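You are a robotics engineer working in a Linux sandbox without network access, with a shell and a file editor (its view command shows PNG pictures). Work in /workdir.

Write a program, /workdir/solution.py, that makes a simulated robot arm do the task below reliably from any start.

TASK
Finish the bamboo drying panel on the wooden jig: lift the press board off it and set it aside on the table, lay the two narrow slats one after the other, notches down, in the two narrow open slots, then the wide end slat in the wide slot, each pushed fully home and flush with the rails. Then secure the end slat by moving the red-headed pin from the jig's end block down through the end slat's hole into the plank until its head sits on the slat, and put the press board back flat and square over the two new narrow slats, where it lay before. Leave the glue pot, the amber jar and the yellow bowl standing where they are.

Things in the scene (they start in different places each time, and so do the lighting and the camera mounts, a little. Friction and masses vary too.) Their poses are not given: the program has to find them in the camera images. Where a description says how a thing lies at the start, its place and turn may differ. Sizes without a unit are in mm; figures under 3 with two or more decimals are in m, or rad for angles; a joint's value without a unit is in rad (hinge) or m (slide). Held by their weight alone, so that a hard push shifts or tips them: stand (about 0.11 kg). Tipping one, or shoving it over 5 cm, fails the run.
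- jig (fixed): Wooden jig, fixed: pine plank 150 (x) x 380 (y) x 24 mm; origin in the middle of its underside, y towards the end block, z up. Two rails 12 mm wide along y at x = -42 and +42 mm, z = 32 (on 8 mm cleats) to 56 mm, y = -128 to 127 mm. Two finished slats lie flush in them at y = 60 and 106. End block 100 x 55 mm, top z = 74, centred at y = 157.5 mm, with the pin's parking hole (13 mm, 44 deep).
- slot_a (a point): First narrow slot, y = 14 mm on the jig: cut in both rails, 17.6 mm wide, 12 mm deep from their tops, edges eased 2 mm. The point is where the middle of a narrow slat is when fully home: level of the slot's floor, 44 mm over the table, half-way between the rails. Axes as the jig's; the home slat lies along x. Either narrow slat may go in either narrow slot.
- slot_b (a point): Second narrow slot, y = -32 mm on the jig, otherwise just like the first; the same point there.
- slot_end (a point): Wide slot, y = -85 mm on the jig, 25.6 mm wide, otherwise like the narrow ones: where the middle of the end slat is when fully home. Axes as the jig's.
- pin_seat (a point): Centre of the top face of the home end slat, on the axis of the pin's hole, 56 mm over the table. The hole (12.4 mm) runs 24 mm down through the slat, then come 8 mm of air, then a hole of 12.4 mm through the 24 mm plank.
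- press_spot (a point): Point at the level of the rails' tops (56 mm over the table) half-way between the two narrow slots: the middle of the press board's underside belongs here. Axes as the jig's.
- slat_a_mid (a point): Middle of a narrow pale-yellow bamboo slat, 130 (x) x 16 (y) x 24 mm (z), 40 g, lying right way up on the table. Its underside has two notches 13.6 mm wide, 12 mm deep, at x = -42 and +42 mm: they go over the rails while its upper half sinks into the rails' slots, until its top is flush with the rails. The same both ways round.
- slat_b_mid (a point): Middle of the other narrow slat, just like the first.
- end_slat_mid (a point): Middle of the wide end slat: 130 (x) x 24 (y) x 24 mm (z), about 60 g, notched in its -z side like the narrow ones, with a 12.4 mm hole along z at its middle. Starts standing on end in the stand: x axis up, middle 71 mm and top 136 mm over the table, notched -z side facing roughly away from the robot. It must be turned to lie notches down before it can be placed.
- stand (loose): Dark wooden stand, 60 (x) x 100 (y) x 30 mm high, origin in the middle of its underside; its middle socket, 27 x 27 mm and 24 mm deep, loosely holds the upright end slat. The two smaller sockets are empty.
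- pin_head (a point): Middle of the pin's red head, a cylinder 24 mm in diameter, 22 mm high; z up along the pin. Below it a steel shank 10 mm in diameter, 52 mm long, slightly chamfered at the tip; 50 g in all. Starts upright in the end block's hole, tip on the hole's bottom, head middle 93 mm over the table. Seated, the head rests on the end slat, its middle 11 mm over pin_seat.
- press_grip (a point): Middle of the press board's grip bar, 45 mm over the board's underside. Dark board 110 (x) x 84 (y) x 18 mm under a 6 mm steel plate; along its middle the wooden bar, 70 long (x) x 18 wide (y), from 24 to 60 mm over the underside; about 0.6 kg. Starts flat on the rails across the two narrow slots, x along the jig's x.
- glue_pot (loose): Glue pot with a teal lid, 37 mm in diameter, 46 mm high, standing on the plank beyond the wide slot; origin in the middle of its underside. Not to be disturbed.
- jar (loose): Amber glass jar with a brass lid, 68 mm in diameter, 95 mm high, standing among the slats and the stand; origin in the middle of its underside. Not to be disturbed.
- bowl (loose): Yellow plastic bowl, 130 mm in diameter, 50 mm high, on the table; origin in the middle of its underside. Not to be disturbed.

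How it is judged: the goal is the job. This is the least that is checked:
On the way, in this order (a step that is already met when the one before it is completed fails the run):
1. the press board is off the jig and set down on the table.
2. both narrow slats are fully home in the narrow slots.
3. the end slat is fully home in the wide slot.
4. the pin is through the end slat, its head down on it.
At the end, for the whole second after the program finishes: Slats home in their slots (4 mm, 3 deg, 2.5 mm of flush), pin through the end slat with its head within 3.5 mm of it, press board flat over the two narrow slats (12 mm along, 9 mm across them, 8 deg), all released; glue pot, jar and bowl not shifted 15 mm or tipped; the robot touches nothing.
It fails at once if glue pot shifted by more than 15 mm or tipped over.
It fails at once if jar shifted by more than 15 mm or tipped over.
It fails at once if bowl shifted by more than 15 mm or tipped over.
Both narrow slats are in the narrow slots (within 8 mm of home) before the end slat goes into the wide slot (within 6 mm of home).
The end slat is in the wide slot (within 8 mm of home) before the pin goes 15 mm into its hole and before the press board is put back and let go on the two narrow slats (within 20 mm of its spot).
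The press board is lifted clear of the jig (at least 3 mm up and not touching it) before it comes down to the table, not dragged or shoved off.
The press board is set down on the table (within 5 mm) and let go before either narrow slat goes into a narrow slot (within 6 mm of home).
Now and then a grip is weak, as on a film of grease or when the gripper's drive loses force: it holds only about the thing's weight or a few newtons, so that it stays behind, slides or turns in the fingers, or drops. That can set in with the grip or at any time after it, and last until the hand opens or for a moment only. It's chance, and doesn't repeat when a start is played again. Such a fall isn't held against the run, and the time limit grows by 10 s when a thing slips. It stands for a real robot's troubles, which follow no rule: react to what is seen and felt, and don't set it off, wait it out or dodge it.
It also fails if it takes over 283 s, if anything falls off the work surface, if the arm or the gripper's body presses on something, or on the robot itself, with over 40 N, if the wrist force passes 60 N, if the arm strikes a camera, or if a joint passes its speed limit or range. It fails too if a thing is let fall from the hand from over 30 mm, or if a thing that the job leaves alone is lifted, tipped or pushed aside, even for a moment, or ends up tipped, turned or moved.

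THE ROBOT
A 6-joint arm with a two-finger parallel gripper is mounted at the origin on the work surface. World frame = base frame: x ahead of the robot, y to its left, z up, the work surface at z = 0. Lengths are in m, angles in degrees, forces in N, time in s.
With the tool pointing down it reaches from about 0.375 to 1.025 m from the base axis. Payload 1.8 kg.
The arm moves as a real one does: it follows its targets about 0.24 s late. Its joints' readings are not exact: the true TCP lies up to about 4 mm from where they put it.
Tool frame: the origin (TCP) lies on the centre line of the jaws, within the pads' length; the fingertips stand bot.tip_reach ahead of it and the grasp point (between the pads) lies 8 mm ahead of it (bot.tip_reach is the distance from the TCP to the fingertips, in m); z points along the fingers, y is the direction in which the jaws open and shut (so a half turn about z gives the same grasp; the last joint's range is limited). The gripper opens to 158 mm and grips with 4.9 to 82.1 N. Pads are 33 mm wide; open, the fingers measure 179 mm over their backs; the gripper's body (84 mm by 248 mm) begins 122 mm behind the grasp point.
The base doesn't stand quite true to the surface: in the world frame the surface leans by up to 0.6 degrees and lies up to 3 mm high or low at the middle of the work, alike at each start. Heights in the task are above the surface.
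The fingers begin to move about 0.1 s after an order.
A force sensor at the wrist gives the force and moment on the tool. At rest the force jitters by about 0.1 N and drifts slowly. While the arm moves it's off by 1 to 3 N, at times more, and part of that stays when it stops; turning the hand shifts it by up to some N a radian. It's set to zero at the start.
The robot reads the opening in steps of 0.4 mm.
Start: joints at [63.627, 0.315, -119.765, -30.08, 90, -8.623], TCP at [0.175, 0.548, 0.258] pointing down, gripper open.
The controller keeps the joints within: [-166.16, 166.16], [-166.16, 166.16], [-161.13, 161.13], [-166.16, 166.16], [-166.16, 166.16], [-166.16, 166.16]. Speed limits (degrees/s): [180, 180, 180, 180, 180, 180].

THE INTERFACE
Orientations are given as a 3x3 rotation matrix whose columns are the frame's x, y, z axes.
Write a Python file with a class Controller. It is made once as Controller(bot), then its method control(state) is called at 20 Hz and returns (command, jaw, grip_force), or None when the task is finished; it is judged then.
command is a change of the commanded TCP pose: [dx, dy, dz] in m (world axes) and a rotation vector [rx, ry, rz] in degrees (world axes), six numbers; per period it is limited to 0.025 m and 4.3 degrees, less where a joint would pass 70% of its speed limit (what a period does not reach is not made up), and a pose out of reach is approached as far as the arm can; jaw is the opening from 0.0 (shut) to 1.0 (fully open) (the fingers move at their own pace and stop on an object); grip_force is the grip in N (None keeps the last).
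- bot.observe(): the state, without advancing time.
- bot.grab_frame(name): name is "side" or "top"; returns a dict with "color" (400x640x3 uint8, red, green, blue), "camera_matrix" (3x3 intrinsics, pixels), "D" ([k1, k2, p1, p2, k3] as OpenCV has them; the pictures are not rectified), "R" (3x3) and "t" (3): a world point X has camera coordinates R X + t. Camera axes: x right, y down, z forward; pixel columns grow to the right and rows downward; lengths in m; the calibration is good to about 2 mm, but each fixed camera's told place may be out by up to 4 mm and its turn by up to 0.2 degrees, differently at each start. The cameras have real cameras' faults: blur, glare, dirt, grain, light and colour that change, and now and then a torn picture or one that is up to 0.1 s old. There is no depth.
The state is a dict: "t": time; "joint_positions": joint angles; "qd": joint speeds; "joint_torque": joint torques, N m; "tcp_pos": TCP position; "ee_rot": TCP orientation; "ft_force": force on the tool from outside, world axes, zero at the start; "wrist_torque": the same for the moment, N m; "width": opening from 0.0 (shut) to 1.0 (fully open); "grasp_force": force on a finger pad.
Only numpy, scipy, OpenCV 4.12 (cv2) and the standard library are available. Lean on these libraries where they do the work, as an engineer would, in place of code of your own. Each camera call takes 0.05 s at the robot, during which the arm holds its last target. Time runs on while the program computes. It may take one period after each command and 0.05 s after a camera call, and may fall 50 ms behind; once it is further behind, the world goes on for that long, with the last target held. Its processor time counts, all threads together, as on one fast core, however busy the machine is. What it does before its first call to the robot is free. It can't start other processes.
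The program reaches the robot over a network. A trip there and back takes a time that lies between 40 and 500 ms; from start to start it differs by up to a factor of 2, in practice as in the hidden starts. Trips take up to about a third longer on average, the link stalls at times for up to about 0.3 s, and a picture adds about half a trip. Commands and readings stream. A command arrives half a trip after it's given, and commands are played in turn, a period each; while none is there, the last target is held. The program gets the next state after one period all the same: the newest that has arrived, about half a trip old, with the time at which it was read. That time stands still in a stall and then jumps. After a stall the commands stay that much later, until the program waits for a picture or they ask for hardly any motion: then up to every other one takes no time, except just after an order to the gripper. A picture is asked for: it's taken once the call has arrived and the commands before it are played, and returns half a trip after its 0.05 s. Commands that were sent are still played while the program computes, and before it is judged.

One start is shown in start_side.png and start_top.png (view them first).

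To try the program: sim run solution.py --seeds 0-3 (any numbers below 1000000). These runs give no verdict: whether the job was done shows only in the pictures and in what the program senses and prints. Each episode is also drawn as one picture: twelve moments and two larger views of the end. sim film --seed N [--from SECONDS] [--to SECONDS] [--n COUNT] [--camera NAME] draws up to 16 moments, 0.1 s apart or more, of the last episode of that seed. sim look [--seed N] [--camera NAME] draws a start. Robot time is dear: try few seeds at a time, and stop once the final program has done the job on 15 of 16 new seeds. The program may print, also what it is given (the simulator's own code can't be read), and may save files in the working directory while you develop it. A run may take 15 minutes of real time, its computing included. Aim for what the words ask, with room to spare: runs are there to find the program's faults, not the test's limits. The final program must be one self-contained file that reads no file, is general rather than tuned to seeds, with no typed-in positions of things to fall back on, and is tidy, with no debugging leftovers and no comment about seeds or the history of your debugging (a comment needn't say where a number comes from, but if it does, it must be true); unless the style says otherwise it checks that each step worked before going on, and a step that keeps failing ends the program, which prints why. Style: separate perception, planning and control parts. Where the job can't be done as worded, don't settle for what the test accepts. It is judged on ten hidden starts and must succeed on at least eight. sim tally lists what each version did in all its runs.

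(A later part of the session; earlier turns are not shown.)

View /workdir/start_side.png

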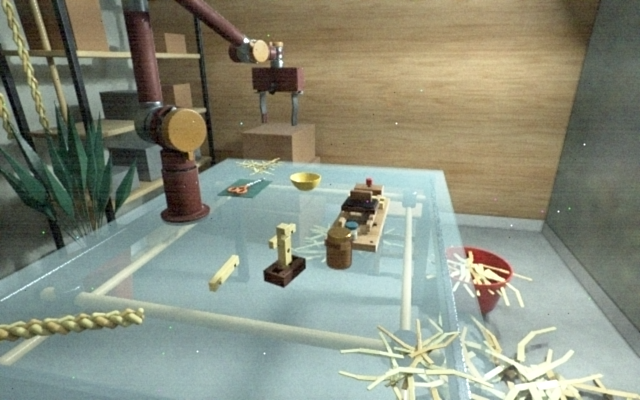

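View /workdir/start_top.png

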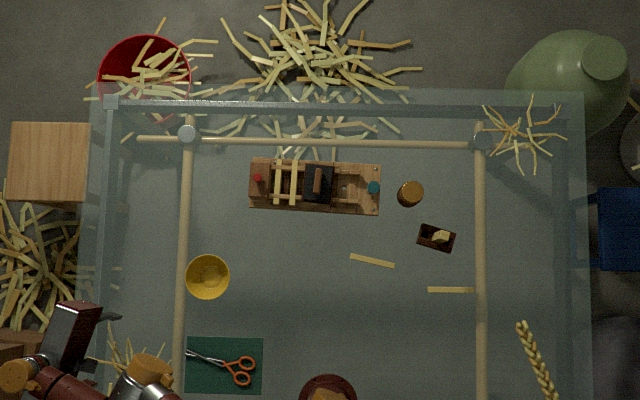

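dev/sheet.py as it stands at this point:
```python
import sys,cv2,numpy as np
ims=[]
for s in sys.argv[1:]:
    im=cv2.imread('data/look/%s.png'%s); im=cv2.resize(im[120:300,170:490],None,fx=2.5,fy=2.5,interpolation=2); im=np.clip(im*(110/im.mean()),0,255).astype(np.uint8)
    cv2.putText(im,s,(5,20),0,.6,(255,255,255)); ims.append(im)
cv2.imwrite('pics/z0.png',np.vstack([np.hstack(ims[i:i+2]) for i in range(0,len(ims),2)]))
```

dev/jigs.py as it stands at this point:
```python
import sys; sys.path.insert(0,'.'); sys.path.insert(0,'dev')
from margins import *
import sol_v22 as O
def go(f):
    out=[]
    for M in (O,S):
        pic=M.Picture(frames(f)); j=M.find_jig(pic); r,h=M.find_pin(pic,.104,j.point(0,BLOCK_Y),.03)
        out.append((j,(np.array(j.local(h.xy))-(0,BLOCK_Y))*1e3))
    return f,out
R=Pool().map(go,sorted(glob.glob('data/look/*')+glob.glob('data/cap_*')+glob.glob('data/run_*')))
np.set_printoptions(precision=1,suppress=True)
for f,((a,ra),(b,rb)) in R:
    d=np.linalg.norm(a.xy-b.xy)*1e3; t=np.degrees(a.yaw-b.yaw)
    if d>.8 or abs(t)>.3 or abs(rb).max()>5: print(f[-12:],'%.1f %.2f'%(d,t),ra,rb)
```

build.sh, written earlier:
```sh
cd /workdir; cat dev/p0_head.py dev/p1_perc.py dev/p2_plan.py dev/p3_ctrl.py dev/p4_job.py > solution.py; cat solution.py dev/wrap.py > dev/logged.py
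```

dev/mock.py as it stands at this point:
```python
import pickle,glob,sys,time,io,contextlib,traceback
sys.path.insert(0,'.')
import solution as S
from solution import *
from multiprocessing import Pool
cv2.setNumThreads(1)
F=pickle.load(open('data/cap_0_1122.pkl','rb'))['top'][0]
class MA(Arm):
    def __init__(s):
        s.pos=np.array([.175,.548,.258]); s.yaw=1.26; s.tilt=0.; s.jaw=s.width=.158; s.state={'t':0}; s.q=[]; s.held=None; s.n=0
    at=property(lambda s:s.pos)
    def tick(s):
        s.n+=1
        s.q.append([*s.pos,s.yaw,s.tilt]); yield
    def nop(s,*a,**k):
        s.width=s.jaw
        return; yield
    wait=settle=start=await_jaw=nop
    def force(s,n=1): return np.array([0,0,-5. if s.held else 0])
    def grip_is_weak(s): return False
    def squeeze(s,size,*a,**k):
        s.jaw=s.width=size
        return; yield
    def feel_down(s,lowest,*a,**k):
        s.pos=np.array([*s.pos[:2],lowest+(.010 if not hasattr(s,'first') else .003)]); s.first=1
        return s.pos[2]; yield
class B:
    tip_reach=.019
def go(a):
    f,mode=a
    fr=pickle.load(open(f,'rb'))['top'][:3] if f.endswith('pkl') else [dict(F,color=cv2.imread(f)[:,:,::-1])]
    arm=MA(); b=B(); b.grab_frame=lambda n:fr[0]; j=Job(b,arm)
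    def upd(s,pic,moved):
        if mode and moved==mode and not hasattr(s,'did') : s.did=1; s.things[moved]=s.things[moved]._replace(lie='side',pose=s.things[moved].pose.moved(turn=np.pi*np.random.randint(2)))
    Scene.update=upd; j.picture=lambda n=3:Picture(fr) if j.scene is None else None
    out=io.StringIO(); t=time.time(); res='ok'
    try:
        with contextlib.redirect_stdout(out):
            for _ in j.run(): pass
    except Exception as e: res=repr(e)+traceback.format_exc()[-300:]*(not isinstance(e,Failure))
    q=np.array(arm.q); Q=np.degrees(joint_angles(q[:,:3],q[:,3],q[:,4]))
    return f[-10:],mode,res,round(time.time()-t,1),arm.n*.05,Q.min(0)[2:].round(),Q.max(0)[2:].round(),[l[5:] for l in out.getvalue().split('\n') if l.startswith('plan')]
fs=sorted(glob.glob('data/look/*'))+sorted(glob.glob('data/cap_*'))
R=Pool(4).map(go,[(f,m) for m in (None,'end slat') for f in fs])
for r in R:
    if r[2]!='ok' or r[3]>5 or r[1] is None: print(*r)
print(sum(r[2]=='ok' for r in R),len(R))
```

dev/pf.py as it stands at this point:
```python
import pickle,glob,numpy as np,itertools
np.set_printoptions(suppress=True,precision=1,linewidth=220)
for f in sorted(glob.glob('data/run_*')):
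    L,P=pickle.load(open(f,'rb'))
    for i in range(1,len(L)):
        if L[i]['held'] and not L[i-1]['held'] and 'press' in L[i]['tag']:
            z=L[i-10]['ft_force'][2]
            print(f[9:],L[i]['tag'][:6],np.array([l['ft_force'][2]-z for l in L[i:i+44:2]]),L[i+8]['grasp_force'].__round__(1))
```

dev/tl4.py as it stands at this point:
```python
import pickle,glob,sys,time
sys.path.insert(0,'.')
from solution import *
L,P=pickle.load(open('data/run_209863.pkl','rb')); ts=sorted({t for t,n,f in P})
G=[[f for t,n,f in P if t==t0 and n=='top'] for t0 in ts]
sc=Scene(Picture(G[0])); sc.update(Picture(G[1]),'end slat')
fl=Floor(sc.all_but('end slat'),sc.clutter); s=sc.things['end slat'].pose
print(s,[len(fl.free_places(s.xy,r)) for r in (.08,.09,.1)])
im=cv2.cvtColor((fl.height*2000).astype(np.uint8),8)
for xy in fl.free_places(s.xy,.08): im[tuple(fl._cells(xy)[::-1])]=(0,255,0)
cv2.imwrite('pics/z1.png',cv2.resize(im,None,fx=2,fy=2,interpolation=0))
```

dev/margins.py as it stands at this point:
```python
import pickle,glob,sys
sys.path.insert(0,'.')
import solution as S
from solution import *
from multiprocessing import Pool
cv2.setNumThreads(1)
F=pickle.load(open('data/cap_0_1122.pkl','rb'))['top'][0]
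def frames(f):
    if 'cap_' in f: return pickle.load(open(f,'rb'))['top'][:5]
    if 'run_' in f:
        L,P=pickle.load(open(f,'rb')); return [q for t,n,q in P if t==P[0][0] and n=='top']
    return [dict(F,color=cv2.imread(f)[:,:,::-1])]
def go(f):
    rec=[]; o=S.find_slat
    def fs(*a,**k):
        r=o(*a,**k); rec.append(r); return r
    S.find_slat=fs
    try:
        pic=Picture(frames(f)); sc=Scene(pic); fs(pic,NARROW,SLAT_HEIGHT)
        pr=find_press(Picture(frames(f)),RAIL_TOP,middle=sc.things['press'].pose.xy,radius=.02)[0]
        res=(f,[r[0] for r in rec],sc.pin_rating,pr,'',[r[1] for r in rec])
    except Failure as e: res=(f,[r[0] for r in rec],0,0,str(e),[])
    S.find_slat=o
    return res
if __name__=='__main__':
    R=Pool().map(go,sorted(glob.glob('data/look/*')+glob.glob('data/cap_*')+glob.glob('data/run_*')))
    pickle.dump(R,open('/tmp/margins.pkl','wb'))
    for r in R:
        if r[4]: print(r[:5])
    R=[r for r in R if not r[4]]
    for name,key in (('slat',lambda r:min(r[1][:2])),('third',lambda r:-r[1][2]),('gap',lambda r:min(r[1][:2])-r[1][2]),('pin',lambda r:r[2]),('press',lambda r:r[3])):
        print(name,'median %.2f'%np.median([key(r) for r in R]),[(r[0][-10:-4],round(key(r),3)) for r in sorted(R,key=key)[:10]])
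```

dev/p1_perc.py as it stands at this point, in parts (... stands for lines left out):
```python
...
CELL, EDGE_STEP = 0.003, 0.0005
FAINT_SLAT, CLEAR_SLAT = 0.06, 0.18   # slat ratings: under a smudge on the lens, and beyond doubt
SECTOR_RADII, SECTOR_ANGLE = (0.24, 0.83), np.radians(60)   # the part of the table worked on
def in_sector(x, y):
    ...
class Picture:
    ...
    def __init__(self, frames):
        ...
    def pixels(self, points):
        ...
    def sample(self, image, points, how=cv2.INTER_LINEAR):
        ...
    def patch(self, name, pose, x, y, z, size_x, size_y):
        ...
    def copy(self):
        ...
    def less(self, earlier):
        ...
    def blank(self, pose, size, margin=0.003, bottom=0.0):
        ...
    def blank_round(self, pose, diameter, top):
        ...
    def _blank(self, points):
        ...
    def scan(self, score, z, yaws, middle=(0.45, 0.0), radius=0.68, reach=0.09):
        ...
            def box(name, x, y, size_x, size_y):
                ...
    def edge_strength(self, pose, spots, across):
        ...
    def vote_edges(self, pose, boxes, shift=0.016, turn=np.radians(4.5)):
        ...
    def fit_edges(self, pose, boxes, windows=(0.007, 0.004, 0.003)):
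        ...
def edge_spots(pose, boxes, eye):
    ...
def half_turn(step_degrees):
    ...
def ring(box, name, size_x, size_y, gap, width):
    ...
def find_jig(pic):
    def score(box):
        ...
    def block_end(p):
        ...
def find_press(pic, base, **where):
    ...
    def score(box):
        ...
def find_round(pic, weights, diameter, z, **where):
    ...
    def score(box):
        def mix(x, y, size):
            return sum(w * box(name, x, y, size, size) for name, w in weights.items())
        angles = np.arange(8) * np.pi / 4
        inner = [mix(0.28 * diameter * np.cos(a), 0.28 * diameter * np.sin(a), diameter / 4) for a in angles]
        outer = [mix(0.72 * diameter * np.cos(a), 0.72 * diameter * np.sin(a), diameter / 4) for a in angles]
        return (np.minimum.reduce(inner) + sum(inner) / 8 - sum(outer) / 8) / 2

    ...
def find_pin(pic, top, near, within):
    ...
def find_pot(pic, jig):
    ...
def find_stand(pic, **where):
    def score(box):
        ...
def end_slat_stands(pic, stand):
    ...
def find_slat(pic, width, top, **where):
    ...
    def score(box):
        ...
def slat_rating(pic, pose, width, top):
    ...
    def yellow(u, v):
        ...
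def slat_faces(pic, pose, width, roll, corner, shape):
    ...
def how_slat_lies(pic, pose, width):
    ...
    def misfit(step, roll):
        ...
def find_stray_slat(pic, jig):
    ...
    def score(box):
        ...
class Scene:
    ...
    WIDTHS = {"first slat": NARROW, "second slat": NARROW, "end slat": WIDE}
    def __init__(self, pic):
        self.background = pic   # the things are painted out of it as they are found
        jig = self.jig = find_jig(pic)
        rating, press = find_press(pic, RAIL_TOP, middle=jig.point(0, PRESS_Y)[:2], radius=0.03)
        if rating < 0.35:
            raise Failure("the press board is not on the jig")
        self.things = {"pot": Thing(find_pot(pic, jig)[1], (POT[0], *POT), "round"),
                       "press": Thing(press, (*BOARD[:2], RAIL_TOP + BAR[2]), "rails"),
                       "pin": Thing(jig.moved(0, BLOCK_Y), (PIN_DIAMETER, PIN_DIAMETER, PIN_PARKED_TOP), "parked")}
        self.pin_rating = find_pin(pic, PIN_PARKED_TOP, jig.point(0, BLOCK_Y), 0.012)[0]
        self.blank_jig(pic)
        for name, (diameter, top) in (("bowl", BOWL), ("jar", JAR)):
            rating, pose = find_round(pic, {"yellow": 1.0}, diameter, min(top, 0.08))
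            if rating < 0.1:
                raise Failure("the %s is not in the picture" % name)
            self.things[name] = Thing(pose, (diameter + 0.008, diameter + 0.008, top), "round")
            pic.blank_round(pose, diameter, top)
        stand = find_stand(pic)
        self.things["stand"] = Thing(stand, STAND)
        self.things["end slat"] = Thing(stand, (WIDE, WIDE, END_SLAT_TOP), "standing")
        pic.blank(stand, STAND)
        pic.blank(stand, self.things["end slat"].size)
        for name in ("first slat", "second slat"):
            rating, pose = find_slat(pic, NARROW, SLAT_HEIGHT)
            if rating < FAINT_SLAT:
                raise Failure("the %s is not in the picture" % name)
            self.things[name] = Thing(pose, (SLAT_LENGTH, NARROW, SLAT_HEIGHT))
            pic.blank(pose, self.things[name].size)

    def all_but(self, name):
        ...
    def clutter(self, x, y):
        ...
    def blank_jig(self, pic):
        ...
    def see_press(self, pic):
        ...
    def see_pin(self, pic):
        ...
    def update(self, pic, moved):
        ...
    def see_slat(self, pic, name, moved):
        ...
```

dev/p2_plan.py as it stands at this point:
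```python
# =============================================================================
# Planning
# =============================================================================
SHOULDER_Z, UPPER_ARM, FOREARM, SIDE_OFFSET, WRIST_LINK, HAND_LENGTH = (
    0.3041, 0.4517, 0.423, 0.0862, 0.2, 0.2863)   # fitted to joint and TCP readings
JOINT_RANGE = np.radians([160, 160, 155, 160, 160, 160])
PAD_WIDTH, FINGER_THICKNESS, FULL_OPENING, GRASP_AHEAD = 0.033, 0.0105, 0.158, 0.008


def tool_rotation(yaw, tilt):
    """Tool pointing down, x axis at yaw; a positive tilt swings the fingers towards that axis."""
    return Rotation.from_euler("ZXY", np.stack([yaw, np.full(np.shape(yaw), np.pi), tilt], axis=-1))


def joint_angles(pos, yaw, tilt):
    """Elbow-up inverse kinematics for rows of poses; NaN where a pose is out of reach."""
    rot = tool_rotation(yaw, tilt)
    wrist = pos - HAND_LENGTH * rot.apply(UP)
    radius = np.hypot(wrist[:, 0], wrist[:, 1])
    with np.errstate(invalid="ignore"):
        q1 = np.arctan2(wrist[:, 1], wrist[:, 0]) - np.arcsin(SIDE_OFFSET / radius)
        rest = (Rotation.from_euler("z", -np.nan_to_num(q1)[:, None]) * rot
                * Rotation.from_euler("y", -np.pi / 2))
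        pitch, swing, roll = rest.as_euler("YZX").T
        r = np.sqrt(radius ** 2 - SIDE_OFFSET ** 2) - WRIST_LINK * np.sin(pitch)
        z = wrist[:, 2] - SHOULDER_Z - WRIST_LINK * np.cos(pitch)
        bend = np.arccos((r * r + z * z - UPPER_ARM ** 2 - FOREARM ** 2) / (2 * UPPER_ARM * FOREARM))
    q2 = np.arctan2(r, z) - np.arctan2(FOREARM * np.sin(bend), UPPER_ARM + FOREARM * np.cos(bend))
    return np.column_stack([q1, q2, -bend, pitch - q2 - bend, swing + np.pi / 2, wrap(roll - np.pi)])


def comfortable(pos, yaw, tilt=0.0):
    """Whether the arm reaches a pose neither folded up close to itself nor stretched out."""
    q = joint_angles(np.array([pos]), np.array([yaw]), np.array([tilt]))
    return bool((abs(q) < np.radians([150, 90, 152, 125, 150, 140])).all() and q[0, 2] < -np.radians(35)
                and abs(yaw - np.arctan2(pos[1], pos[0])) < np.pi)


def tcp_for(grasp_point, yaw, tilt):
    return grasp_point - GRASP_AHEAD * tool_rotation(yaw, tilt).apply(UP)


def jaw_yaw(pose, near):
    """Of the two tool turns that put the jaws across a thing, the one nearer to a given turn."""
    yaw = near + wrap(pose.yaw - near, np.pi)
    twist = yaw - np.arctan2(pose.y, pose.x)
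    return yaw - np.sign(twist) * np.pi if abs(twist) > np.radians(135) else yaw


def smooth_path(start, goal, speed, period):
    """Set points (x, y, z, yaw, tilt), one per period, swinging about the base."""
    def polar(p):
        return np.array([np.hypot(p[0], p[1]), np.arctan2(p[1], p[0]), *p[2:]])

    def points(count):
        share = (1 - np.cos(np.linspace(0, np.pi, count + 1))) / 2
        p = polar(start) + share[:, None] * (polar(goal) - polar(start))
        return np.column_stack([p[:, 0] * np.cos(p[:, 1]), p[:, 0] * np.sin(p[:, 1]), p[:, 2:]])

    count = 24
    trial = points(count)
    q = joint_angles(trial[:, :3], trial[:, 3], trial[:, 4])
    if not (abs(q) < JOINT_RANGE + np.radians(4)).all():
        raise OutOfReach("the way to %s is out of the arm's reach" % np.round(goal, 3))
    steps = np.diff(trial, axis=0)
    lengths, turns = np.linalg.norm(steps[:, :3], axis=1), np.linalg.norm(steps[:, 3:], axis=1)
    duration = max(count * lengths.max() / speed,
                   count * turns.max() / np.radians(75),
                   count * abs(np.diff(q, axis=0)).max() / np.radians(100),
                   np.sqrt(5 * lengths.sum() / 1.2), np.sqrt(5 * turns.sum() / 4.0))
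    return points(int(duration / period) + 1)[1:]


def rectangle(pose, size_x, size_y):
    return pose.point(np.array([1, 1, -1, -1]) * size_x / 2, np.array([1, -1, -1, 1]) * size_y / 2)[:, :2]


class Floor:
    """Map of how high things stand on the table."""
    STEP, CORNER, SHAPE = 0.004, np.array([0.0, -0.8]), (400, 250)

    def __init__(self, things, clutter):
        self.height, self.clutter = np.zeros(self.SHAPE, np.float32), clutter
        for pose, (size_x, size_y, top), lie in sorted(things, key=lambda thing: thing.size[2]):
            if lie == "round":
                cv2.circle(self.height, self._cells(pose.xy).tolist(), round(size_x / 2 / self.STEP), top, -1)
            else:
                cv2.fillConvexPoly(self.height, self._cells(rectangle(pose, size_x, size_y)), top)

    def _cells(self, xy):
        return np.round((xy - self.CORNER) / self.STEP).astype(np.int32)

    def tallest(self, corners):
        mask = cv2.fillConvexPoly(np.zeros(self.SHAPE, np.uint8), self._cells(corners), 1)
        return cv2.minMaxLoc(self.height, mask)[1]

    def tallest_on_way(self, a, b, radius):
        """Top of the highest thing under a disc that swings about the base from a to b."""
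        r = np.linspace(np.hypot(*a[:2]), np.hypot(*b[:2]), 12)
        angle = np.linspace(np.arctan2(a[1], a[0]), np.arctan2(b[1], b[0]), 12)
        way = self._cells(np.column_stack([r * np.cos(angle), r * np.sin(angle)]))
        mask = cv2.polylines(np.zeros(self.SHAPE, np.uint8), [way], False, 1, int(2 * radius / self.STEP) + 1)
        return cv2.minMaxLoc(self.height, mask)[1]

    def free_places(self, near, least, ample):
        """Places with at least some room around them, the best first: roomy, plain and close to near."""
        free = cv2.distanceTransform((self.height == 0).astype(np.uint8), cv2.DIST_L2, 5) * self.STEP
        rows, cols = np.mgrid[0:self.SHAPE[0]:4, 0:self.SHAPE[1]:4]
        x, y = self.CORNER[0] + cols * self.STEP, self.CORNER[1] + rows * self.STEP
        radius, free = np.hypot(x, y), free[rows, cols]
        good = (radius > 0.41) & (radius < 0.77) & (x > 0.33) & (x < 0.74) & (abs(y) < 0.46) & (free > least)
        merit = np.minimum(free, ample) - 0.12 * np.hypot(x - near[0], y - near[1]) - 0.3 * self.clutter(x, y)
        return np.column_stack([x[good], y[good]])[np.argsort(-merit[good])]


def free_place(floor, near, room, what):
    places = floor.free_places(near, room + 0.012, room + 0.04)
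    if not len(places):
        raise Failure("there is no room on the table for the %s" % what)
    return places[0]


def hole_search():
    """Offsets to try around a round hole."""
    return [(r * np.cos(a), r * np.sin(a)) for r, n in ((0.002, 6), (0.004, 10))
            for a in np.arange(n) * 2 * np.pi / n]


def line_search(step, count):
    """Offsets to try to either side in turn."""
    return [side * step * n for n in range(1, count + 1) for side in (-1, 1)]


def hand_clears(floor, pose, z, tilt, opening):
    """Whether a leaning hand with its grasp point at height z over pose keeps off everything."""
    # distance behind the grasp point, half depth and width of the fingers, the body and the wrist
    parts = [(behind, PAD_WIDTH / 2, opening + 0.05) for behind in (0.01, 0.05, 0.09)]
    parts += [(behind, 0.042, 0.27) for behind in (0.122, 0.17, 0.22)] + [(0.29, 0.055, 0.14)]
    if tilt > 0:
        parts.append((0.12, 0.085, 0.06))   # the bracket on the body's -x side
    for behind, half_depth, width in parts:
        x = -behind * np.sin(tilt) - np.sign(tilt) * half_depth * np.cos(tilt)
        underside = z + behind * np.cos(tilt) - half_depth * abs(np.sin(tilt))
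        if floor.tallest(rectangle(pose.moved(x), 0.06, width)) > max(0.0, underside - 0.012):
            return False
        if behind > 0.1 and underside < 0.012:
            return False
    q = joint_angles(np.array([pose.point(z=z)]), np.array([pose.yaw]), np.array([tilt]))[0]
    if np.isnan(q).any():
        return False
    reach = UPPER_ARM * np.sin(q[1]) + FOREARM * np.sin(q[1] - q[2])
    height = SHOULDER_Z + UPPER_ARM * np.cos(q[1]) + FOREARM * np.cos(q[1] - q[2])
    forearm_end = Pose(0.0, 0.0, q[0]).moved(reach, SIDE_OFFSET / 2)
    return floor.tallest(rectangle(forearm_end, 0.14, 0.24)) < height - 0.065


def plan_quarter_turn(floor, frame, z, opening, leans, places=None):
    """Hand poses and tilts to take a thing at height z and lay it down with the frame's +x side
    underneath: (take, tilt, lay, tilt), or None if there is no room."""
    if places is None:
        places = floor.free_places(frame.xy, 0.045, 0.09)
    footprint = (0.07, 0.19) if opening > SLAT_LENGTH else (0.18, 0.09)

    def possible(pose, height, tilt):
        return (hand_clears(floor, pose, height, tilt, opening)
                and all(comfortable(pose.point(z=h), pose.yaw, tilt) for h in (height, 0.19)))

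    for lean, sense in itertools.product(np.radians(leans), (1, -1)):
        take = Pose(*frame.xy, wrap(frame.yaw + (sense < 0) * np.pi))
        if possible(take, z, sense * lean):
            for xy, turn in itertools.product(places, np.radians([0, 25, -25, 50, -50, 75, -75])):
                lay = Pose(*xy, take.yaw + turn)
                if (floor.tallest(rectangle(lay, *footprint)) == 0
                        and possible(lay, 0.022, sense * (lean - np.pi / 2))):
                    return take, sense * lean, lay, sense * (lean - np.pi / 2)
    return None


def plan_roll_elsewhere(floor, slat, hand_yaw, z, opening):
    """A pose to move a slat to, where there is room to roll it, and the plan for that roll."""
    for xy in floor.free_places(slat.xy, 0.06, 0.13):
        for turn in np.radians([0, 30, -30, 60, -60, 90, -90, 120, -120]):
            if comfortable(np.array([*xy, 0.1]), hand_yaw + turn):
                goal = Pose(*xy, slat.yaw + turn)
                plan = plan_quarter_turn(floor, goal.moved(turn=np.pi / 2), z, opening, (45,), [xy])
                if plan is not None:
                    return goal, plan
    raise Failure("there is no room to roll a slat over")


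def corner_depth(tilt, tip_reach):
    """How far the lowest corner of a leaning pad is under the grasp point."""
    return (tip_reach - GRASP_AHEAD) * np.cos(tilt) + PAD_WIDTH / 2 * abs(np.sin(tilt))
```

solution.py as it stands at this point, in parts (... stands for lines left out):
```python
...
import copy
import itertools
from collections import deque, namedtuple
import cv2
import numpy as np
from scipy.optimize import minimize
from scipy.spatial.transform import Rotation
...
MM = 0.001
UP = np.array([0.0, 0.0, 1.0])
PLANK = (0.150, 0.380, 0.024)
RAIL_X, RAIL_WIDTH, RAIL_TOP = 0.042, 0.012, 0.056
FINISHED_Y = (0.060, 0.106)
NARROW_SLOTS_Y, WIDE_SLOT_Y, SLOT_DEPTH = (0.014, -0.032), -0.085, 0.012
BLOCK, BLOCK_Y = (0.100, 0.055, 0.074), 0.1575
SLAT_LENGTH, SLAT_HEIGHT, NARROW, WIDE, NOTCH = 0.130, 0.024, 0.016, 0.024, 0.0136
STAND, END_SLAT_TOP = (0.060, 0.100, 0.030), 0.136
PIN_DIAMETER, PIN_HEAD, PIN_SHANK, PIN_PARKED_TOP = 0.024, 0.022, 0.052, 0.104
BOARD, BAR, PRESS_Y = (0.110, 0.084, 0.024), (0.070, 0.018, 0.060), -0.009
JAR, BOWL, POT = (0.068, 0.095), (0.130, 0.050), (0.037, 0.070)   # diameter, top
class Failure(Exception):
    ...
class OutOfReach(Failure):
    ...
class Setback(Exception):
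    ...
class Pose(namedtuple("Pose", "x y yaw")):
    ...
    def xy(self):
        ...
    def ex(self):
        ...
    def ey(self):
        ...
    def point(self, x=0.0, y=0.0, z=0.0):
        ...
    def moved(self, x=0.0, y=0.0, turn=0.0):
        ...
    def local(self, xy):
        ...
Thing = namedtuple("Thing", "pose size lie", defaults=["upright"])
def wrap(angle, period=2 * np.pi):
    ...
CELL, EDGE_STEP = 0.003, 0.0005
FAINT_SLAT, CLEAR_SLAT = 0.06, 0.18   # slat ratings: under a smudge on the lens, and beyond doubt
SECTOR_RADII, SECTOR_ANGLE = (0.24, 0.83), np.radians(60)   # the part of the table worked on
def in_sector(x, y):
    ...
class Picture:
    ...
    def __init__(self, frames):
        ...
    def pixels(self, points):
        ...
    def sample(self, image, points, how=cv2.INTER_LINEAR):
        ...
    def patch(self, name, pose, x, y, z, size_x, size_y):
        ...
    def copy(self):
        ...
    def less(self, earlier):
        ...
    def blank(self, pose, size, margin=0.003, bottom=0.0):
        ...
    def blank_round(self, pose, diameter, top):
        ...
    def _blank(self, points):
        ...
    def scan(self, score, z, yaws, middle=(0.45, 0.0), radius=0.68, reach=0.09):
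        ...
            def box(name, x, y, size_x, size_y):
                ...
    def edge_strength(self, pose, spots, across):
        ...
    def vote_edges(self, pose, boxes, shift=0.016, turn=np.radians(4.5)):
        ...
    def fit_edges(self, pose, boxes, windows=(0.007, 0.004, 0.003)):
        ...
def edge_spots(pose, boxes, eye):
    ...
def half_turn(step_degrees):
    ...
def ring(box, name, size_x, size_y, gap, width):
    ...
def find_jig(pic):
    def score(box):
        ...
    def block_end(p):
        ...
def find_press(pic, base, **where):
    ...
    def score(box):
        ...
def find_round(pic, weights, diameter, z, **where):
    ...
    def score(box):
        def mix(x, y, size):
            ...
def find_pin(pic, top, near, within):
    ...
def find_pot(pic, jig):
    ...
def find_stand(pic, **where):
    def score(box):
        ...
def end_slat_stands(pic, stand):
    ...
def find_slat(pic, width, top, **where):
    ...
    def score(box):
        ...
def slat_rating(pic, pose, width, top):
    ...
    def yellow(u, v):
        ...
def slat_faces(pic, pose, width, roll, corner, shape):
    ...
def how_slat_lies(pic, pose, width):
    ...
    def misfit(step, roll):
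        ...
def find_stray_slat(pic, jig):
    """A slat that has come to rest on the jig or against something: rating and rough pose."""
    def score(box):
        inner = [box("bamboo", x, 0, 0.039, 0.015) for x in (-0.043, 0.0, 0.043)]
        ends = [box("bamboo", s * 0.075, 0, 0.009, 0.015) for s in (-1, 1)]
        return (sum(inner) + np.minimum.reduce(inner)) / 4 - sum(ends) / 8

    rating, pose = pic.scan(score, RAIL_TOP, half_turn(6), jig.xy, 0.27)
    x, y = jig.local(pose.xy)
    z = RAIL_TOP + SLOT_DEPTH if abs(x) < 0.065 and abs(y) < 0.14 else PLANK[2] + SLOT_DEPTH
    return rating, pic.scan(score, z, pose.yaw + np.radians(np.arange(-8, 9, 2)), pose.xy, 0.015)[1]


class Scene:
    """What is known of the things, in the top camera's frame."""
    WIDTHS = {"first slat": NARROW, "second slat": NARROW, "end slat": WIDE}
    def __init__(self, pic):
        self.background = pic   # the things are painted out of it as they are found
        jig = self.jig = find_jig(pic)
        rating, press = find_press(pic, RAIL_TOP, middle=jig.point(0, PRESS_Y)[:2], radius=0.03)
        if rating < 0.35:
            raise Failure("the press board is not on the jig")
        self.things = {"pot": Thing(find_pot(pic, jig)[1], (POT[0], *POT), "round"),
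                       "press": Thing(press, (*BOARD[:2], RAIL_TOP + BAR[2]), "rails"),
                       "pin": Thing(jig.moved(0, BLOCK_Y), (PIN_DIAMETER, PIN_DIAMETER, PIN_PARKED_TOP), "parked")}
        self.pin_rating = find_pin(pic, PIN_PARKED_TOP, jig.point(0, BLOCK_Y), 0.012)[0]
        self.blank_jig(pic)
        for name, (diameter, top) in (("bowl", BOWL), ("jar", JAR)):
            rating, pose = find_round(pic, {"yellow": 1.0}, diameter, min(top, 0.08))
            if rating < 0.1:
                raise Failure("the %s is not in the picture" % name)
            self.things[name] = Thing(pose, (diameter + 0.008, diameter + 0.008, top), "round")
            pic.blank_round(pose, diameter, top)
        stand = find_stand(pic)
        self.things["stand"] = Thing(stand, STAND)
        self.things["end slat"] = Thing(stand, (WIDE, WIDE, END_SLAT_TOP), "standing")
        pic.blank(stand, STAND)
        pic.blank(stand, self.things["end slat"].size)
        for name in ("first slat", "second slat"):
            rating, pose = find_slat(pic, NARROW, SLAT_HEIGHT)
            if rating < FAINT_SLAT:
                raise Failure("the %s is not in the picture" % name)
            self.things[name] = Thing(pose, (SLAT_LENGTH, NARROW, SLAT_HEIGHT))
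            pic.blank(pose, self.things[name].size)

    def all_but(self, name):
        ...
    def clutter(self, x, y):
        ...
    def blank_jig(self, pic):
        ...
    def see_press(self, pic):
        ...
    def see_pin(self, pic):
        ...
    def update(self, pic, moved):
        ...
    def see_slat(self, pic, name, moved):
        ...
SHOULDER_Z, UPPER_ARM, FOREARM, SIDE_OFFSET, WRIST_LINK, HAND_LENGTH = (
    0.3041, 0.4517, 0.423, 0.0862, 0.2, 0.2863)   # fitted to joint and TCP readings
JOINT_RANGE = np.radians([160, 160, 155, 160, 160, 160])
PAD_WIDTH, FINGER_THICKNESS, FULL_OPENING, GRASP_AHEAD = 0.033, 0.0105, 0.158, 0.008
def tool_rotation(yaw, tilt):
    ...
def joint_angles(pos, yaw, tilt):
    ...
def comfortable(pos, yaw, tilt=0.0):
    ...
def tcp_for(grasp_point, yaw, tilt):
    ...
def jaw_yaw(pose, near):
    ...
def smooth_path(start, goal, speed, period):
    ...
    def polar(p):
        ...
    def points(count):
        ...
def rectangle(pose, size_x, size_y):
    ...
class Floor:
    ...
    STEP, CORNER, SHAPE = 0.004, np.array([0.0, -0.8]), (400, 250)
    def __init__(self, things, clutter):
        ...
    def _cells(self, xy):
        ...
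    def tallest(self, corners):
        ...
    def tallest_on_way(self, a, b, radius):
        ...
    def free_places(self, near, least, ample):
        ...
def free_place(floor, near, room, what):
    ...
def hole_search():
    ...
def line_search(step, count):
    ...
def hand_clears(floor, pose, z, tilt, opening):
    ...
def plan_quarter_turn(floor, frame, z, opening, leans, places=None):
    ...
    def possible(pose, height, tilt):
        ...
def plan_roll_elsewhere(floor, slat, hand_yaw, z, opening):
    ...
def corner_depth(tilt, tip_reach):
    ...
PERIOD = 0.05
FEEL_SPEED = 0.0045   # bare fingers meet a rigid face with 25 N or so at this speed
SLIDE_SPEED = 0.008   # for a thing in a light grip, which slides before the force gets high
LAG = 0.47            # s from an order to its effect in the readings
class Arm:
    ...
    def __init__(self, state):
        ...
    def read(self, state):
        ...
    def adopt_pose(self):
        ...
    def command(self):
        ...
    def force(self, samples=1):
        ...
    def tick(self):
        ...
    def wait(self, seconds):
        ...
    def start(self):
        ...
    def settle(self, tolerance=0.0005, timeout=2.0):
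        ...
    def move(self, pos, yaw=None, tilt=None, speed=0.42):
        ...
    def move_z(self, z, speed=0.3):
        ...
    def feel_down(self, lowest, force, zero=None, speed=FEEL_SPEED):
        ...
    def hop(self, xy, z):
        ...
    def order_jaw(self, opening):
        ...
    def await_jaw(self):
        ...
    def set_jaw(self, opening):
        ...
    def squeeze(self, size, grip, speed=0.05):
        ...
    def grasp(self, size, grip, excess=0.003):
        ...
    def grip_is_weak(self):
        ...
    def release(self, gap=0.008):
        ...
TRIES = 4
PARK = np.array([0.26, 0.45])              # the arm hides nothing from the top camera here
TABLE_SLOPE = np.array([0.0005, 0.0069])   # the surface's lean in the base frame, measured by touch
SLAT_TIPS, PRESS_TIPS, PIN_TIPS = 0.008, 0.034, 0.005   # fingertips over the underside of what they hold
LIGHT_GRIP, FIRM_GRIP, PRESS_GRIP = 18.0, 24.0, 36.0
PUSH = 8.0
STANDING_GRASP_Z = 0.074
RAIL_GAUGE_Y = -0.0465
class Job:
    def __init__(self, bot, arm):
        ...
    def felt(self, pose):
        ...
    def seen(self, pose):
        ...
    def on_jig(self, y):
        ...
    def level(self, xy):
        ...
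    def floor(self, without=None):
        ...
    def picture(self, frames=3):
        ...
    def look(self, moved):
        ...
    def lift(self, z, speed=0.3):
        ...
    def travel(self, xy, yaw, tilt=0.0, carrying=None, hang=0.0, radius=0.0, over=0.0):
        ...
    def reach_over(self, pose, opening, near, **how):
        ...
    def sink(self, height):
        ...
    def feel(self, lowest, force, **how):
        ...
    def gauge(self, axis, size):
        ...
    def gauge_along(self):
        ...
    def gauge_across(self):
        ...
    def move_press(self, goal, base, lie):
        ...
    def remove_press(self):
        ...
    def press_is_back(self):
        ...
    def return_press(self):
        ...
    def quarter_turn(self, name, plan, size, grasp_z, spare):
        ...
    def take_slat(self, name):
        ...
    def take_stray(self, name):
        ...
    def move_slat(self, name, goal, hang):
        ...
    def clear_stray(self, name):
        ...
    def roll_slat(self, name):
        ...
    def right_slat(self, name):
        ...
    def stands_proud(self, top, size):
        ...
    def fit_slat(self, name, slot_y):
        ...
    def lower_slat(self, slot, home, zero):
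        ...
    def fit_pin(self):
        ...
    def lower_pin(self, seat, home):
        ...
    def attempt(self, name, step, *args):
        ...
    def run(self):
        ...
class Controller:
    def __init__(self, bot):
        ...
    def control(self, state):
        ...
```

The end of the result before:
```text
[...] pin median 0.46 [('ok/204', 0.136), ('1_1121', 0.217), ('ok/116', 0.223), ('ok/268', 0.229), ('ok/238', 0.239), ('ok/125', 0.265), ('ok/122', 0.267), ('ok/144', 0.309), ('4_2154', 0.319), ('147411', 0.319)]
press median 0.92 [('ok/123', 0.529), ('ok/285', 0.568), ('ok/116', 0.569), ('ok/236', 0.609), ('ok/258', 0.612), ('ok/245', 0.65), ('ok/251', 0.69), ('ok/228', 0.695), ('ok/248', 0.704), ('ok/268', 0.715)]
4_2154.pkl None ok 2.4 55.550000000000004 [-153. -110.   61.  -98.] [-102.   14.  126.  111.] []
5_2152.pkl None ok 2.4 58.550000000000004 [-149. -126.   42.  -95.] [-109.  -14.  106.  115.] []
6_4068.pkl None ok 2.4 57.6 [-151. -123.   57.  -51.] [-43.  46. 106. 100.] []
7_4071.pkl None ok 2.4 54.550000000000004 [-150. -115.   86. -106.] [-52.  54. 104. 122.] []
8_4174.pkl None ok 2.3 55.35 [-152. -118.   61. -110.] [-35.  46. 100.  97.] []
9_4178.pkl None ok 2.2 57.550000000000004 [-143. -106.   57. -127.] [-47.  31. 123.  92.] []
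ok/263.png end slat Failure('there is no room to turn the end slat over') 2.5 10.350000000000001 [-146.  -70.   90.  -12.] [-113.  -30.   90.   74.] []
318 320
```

```bash
cd /workdir && python3 dev/mock.py | grep -v " ok "; cat > dev/crops.py <<'E'
import sys; sys.path.insert(0,'.'); sys.path.insert(0,'dev')
from margins import *
def go(f):
    sc=Scene(Picture(frames(f))); pic=Picture(frames(f)); im=frames(f)[0]['color'][:,:,::-1]; im=np.clip(im*(110/im.mean()),0,255).astype(np.uint8); out=[]
    for n,z,h in (('jar',.095,22),('bowl',.05,33),('pot',.07,14),('first slat',.024,30),('second slat',.024,30)):
        t=sc.things[n]; c=pic.pixels(t.pose.point(z=z)); d=pic.pixels(t.pose.point(.01,z=z))-c
        M=cv2.getRotationMatrix2D(tuple(map(float,c)),float(np.degrees(np.arctan2(d[1],d[0]))),22/h); M[:,2]+=(22,22 if 'slat' not in n else 11)-c
        out.append(cv2.warpAffine(im,M,(44,44 if 'slat' not in n else 22)))
    o=np.hstack(out[:3]+[np.vstack(out[3:])]); cv2.putText(o,f[-7:-4],(0,8),0,.3,(255,255,255)); return o
ims=Pool().map(go,sorted(glob.glob('data/look/*')+glob.glob('data/cap_*')+glob.glob('data/run_*')))
while len(ims)%9: ims.append(ims[0]*0)
cv2.imwrite('pics/z1.png',np.vstack([np.hstack(ims[i:i+9]) for i in range(0,len(ims),9)]))
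E
python3 dev/crops.py; python3 dev/sheet.py 263 244
```

View /workdir/pics/z1.png

View /workdir/pics/z0.png

```text
ok/263.png None Failure('there is no room to turn the end slat over') 2.5 10.350000000000001 [-146.  -70.   90.  -12.] [-113.  -30.   90.   74.] []
ok/263.png end slat Failure('there is no room to turn the end slat over') 2.4 10.350000000000001 [-146.  -70.   90.  -12.] [-113.  -30.   90.   74.] []
318 320
```

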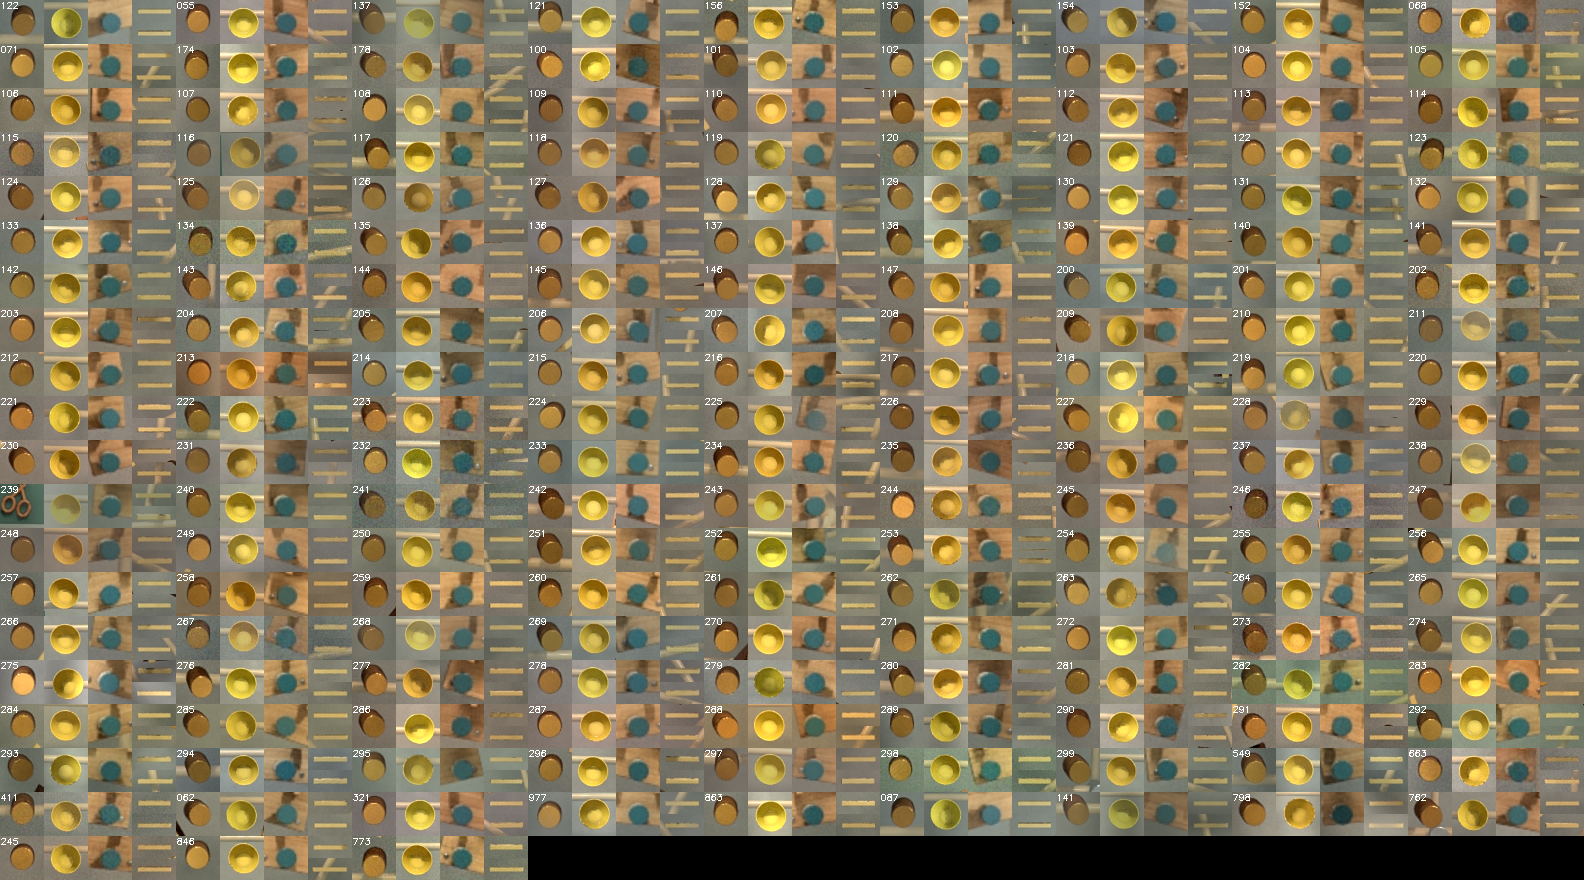

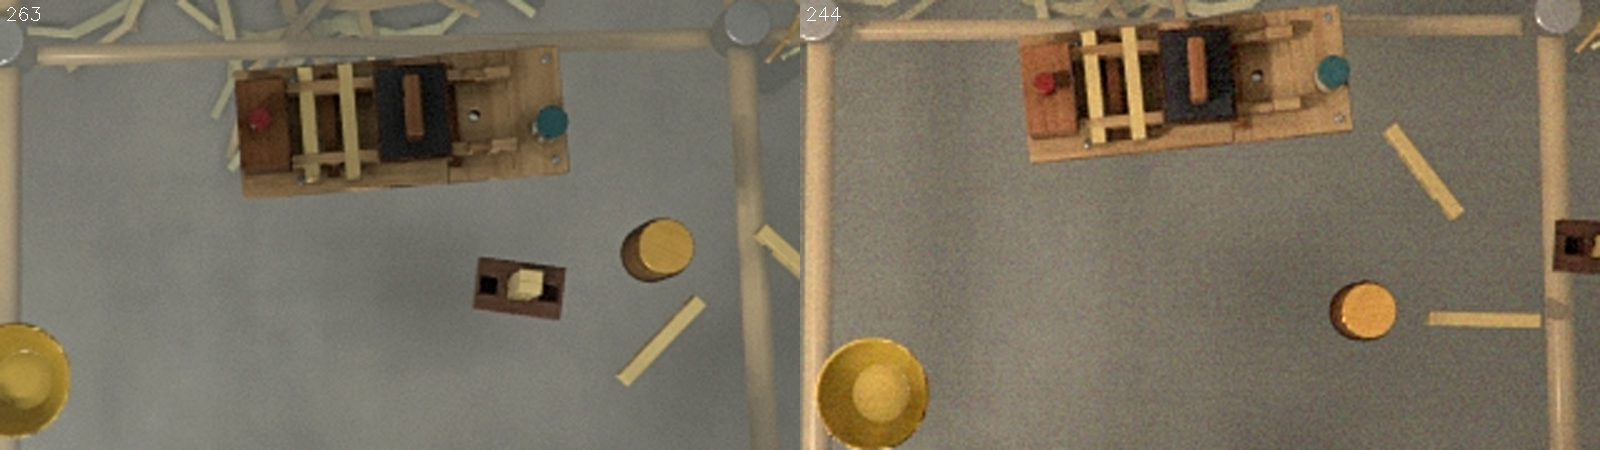

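```bash
cd /workdir && sed -i 's|sum(inner) / 8 - sum(outer) / 8) / 2|sum(inner) / 8 - np.maximum(sum(outer) / 8, 0)) / 2|' dev/p1_perc.py && sh dev/build.sh && cat > dev/d263.py <<'E'
import sys; sys.path.insert(0,'.'); sys.path.insert(0,'dev')
from margins import *
print(Scene(Picture(frames('data/look/239.png'))).things['jar'])
sc=Scene(Picture(frames('data/look/263.png'))); fl=Floor(sc.all_but('end slat'),sc.clutter); fr=sc.things['stand'].pose; print(fr,np.hypot(*fr.xy))
np.set_printoptions(suppress=True,precision=0)
for lean in np.radians([40,30,25,20,15,10]):
  for sense in (1,-1):
    take=Pose(*fr.xy,wrap(fr.yaw+(sense<0)*np.pi)); t=sense*lean
    print(round(np.degrees(t)),hand_clears(fl,take,.074,t,.048),[np.degrees(joint_angles(np.array([take.point(z=h)]),np.array([take.yaw]),np.array([t]))[0]) for h in (.074,.19)])
print(sorted(round(float(np.hypot(*r[5][0].xy)),2) for r in pickle.load(open('/tmp/margins.pkl','rb')))[:5])
E
python3 dev/d263.py
```

```text
Thing(pose=Pose(x=np.float64(0.14100001454353334), y=np.float64(0.2280000001192093), yaw=0.0), size=(0.07600000000000001, 0.07600000000000001, 0.095), lie='round')
Pose(x=np.float64(0.458650239939083), y=np.float64(-0.14124145514101671), yaw=np.float64(-0.1548941643517855)) 0.4799053982260777
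40 True [array([ -39.,   67., -157., -169.,  109.,  -24.]), array([ -39.,   27., -164., -137.,  109.,  -24.])]
-40 True [array([ -39.,   67., -157., -169.,  109.,  156.]), array([ -39.,   27., -164., -137.,  109.,  156.])]
30 True [array([ -35.,   47., -158., -142.,  103.,  -23.]), array([ -35.,    5., -160., -102.,  103.,  -23.])]
-30 True [array([ -35.,   47., -158., -142.,  103.,  157.]), array([ -35.,    5., -160., -102.,  103.,  157.])]
25 True [array([ -34.,   37., -158., -127.,  100.,  -23.]), array([ -34.,   -1., -157.,  -88.,  100.,  -23.])]
-25 True [array([ -34.,   37., -158., -127.,  100.,  157.]), array([ -34.,   -1., -157.,  -88.,  100.,  157.])]
20 True [array([ -32.,   28., -156., -113.,   98.,  -22.]), array([ -32.,   -5., -153.,  -76.,   98.,  -22.])]
-20 True [array([ -32.,   28., -156., -113.,   98.,  158.]), array([ -32.,   -5., -153.,  -76.,   98.,  158.])]
15 True [array([ -31.,   22., -153.,  -99.,   96.,  -21.]), array([ -31.,   -7., -149.,  -66.,   96.,  -21.])]
-15 True [array([ -31.,   22., -153.,  -99.,   96.,  159.]), array([ -31.,   -7., -149.,  -66.,   96.,  159.])]
10 True [array([ -30.,   17., -150.,  -87.,   94.,  -20.]), array([ -30.,   -8., -145.,  -57.,   94.,  -20.])]
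-10 True [array([ -30.,   17., -150.,  -87.,   94.,  160.]), array([ -30.,   -8., -145.,  -57.,   94.,  160.])]
[0.41, 0.41, 0.41, 0.41, 0.42]
```

```bash
cd /workdir && python3 - <<'E'
p='dev/p1_perc.py'; s=open(p).read()
s=s.replace('''            rating, pose = find_round(pic, {"yellow": 1.0}, diameter, min(top, 0.08))
''','''            in_reach = pic.copy()
            in_reach.blank_round(Pose(0.0, 0.0, 0.0), 2 * 0.32, 0.0)
            rating, pose = find_round(in_reach, {"yellow": 1.0}, diameter, min(top, 0.08))
''')
open(p,'w').write(s)
E
sed -i 's/\[150, 90, 152, 125, 150, 140\]/[150, 90, 154, 125, 150, 140]/' dev/p2_plan.py; sh dev/build.sh; python3 dev/d263.py | head -1;  python3 dev/mock.py > /tmp/mock.txt; grep -v " ok " /tmp/mock.txt; grep 263 /tmp/mock.txt; python3 dev/crops.py; python3 dev/jigs.py | wc -l; python3 dev/margins.py | cut -c1-150; python3 - <<'E'
import pickle,glob,numpy as np
print([round(min(l['joint_positions'][2] for l in pickle.load(open(f,'rb'))[0])) for f in glob.glob('/workdir/data/run_*')])
E
```

View /workdir/pics/z1.png

```text
Thing(pose=Pose(x=np.float64(0.39599999859929086), y=np.float64(-0.2280000001192093), yaw=0.0), size=(0.07600000000000001, 0.07600000000000001, 0.095), lie='round')
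ok/120.png None Failure('there is no room to turn the end slat over') 2.5 10.3 [-153.  -73.   90.   -9.] [-120.  -30.   90.   77.] []
ok/224.png None Failure('there is no room to turn the end slat over') 2.5 10.450000000000001 [-141.  -68.   90.  -86.] [-103.  -30.   90.   21.] []
ok/120.png end slat Failure('there is no room to turn the end slat over') 2.6 10.3 [-153.  -73.   90.   -9.] [-120.  -30.   90.   77.] []
ok/224.png end slat Failure('there is no room to turn the end slat over') 2.3 10.450000000000001 [-141.  -68.   90.  -86.] [-103.  -30.   90.   21.] []
316 320
ok/263.png None ok 2.6 55.900000000000006 [-156.  -99.   75.  -98.] [-64.  54.  96.  92.] []
31
slat median 0.30 [('244798', 0.113), ('ok/239', 0.174), ('183977', 0.184), ('ok/123', 0.186), ('ok/134', 0.199), ('ok/267', 0.212), ('235141', 0.217),
third median -0.11 [('ok/113', -0.179), ('ok/225', -0.169), ('ok/134', -0.167), ('ok/259', -0.156), ('ok/250', -0.154), ('ok/233', -0.153), ('ok/226',
gap median 0.19 [('244798', 0.012), ('ok/134', 0.032), ('183977', 0.05), ('ok/123', 0.079), ('ok/225', 0.084), ('ok/120', 0.089), ('ok/239', 0.092), (
pin median 0.46 [('ok/204', 0.136), ('1_1121', 0.217), ('ok/116', 0.223), ('ok/268', 0.229), ('ok/238', 0.239), ('ok/125', 0.265), ('ok/122', 0.267), 
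press median 0.92 [('ok/123', 0.529), ('ok/285', 0.568), ('ok/116', 0.569), ('ok/236', 0.609), ('ok/258', 0.612), ('ok/245', 0.65), ('ok/251', 0.69), 
[-150, -153, -145, -153, -151, -151, -149, -151, -142, -149, -152, -150, -146, -153]
```

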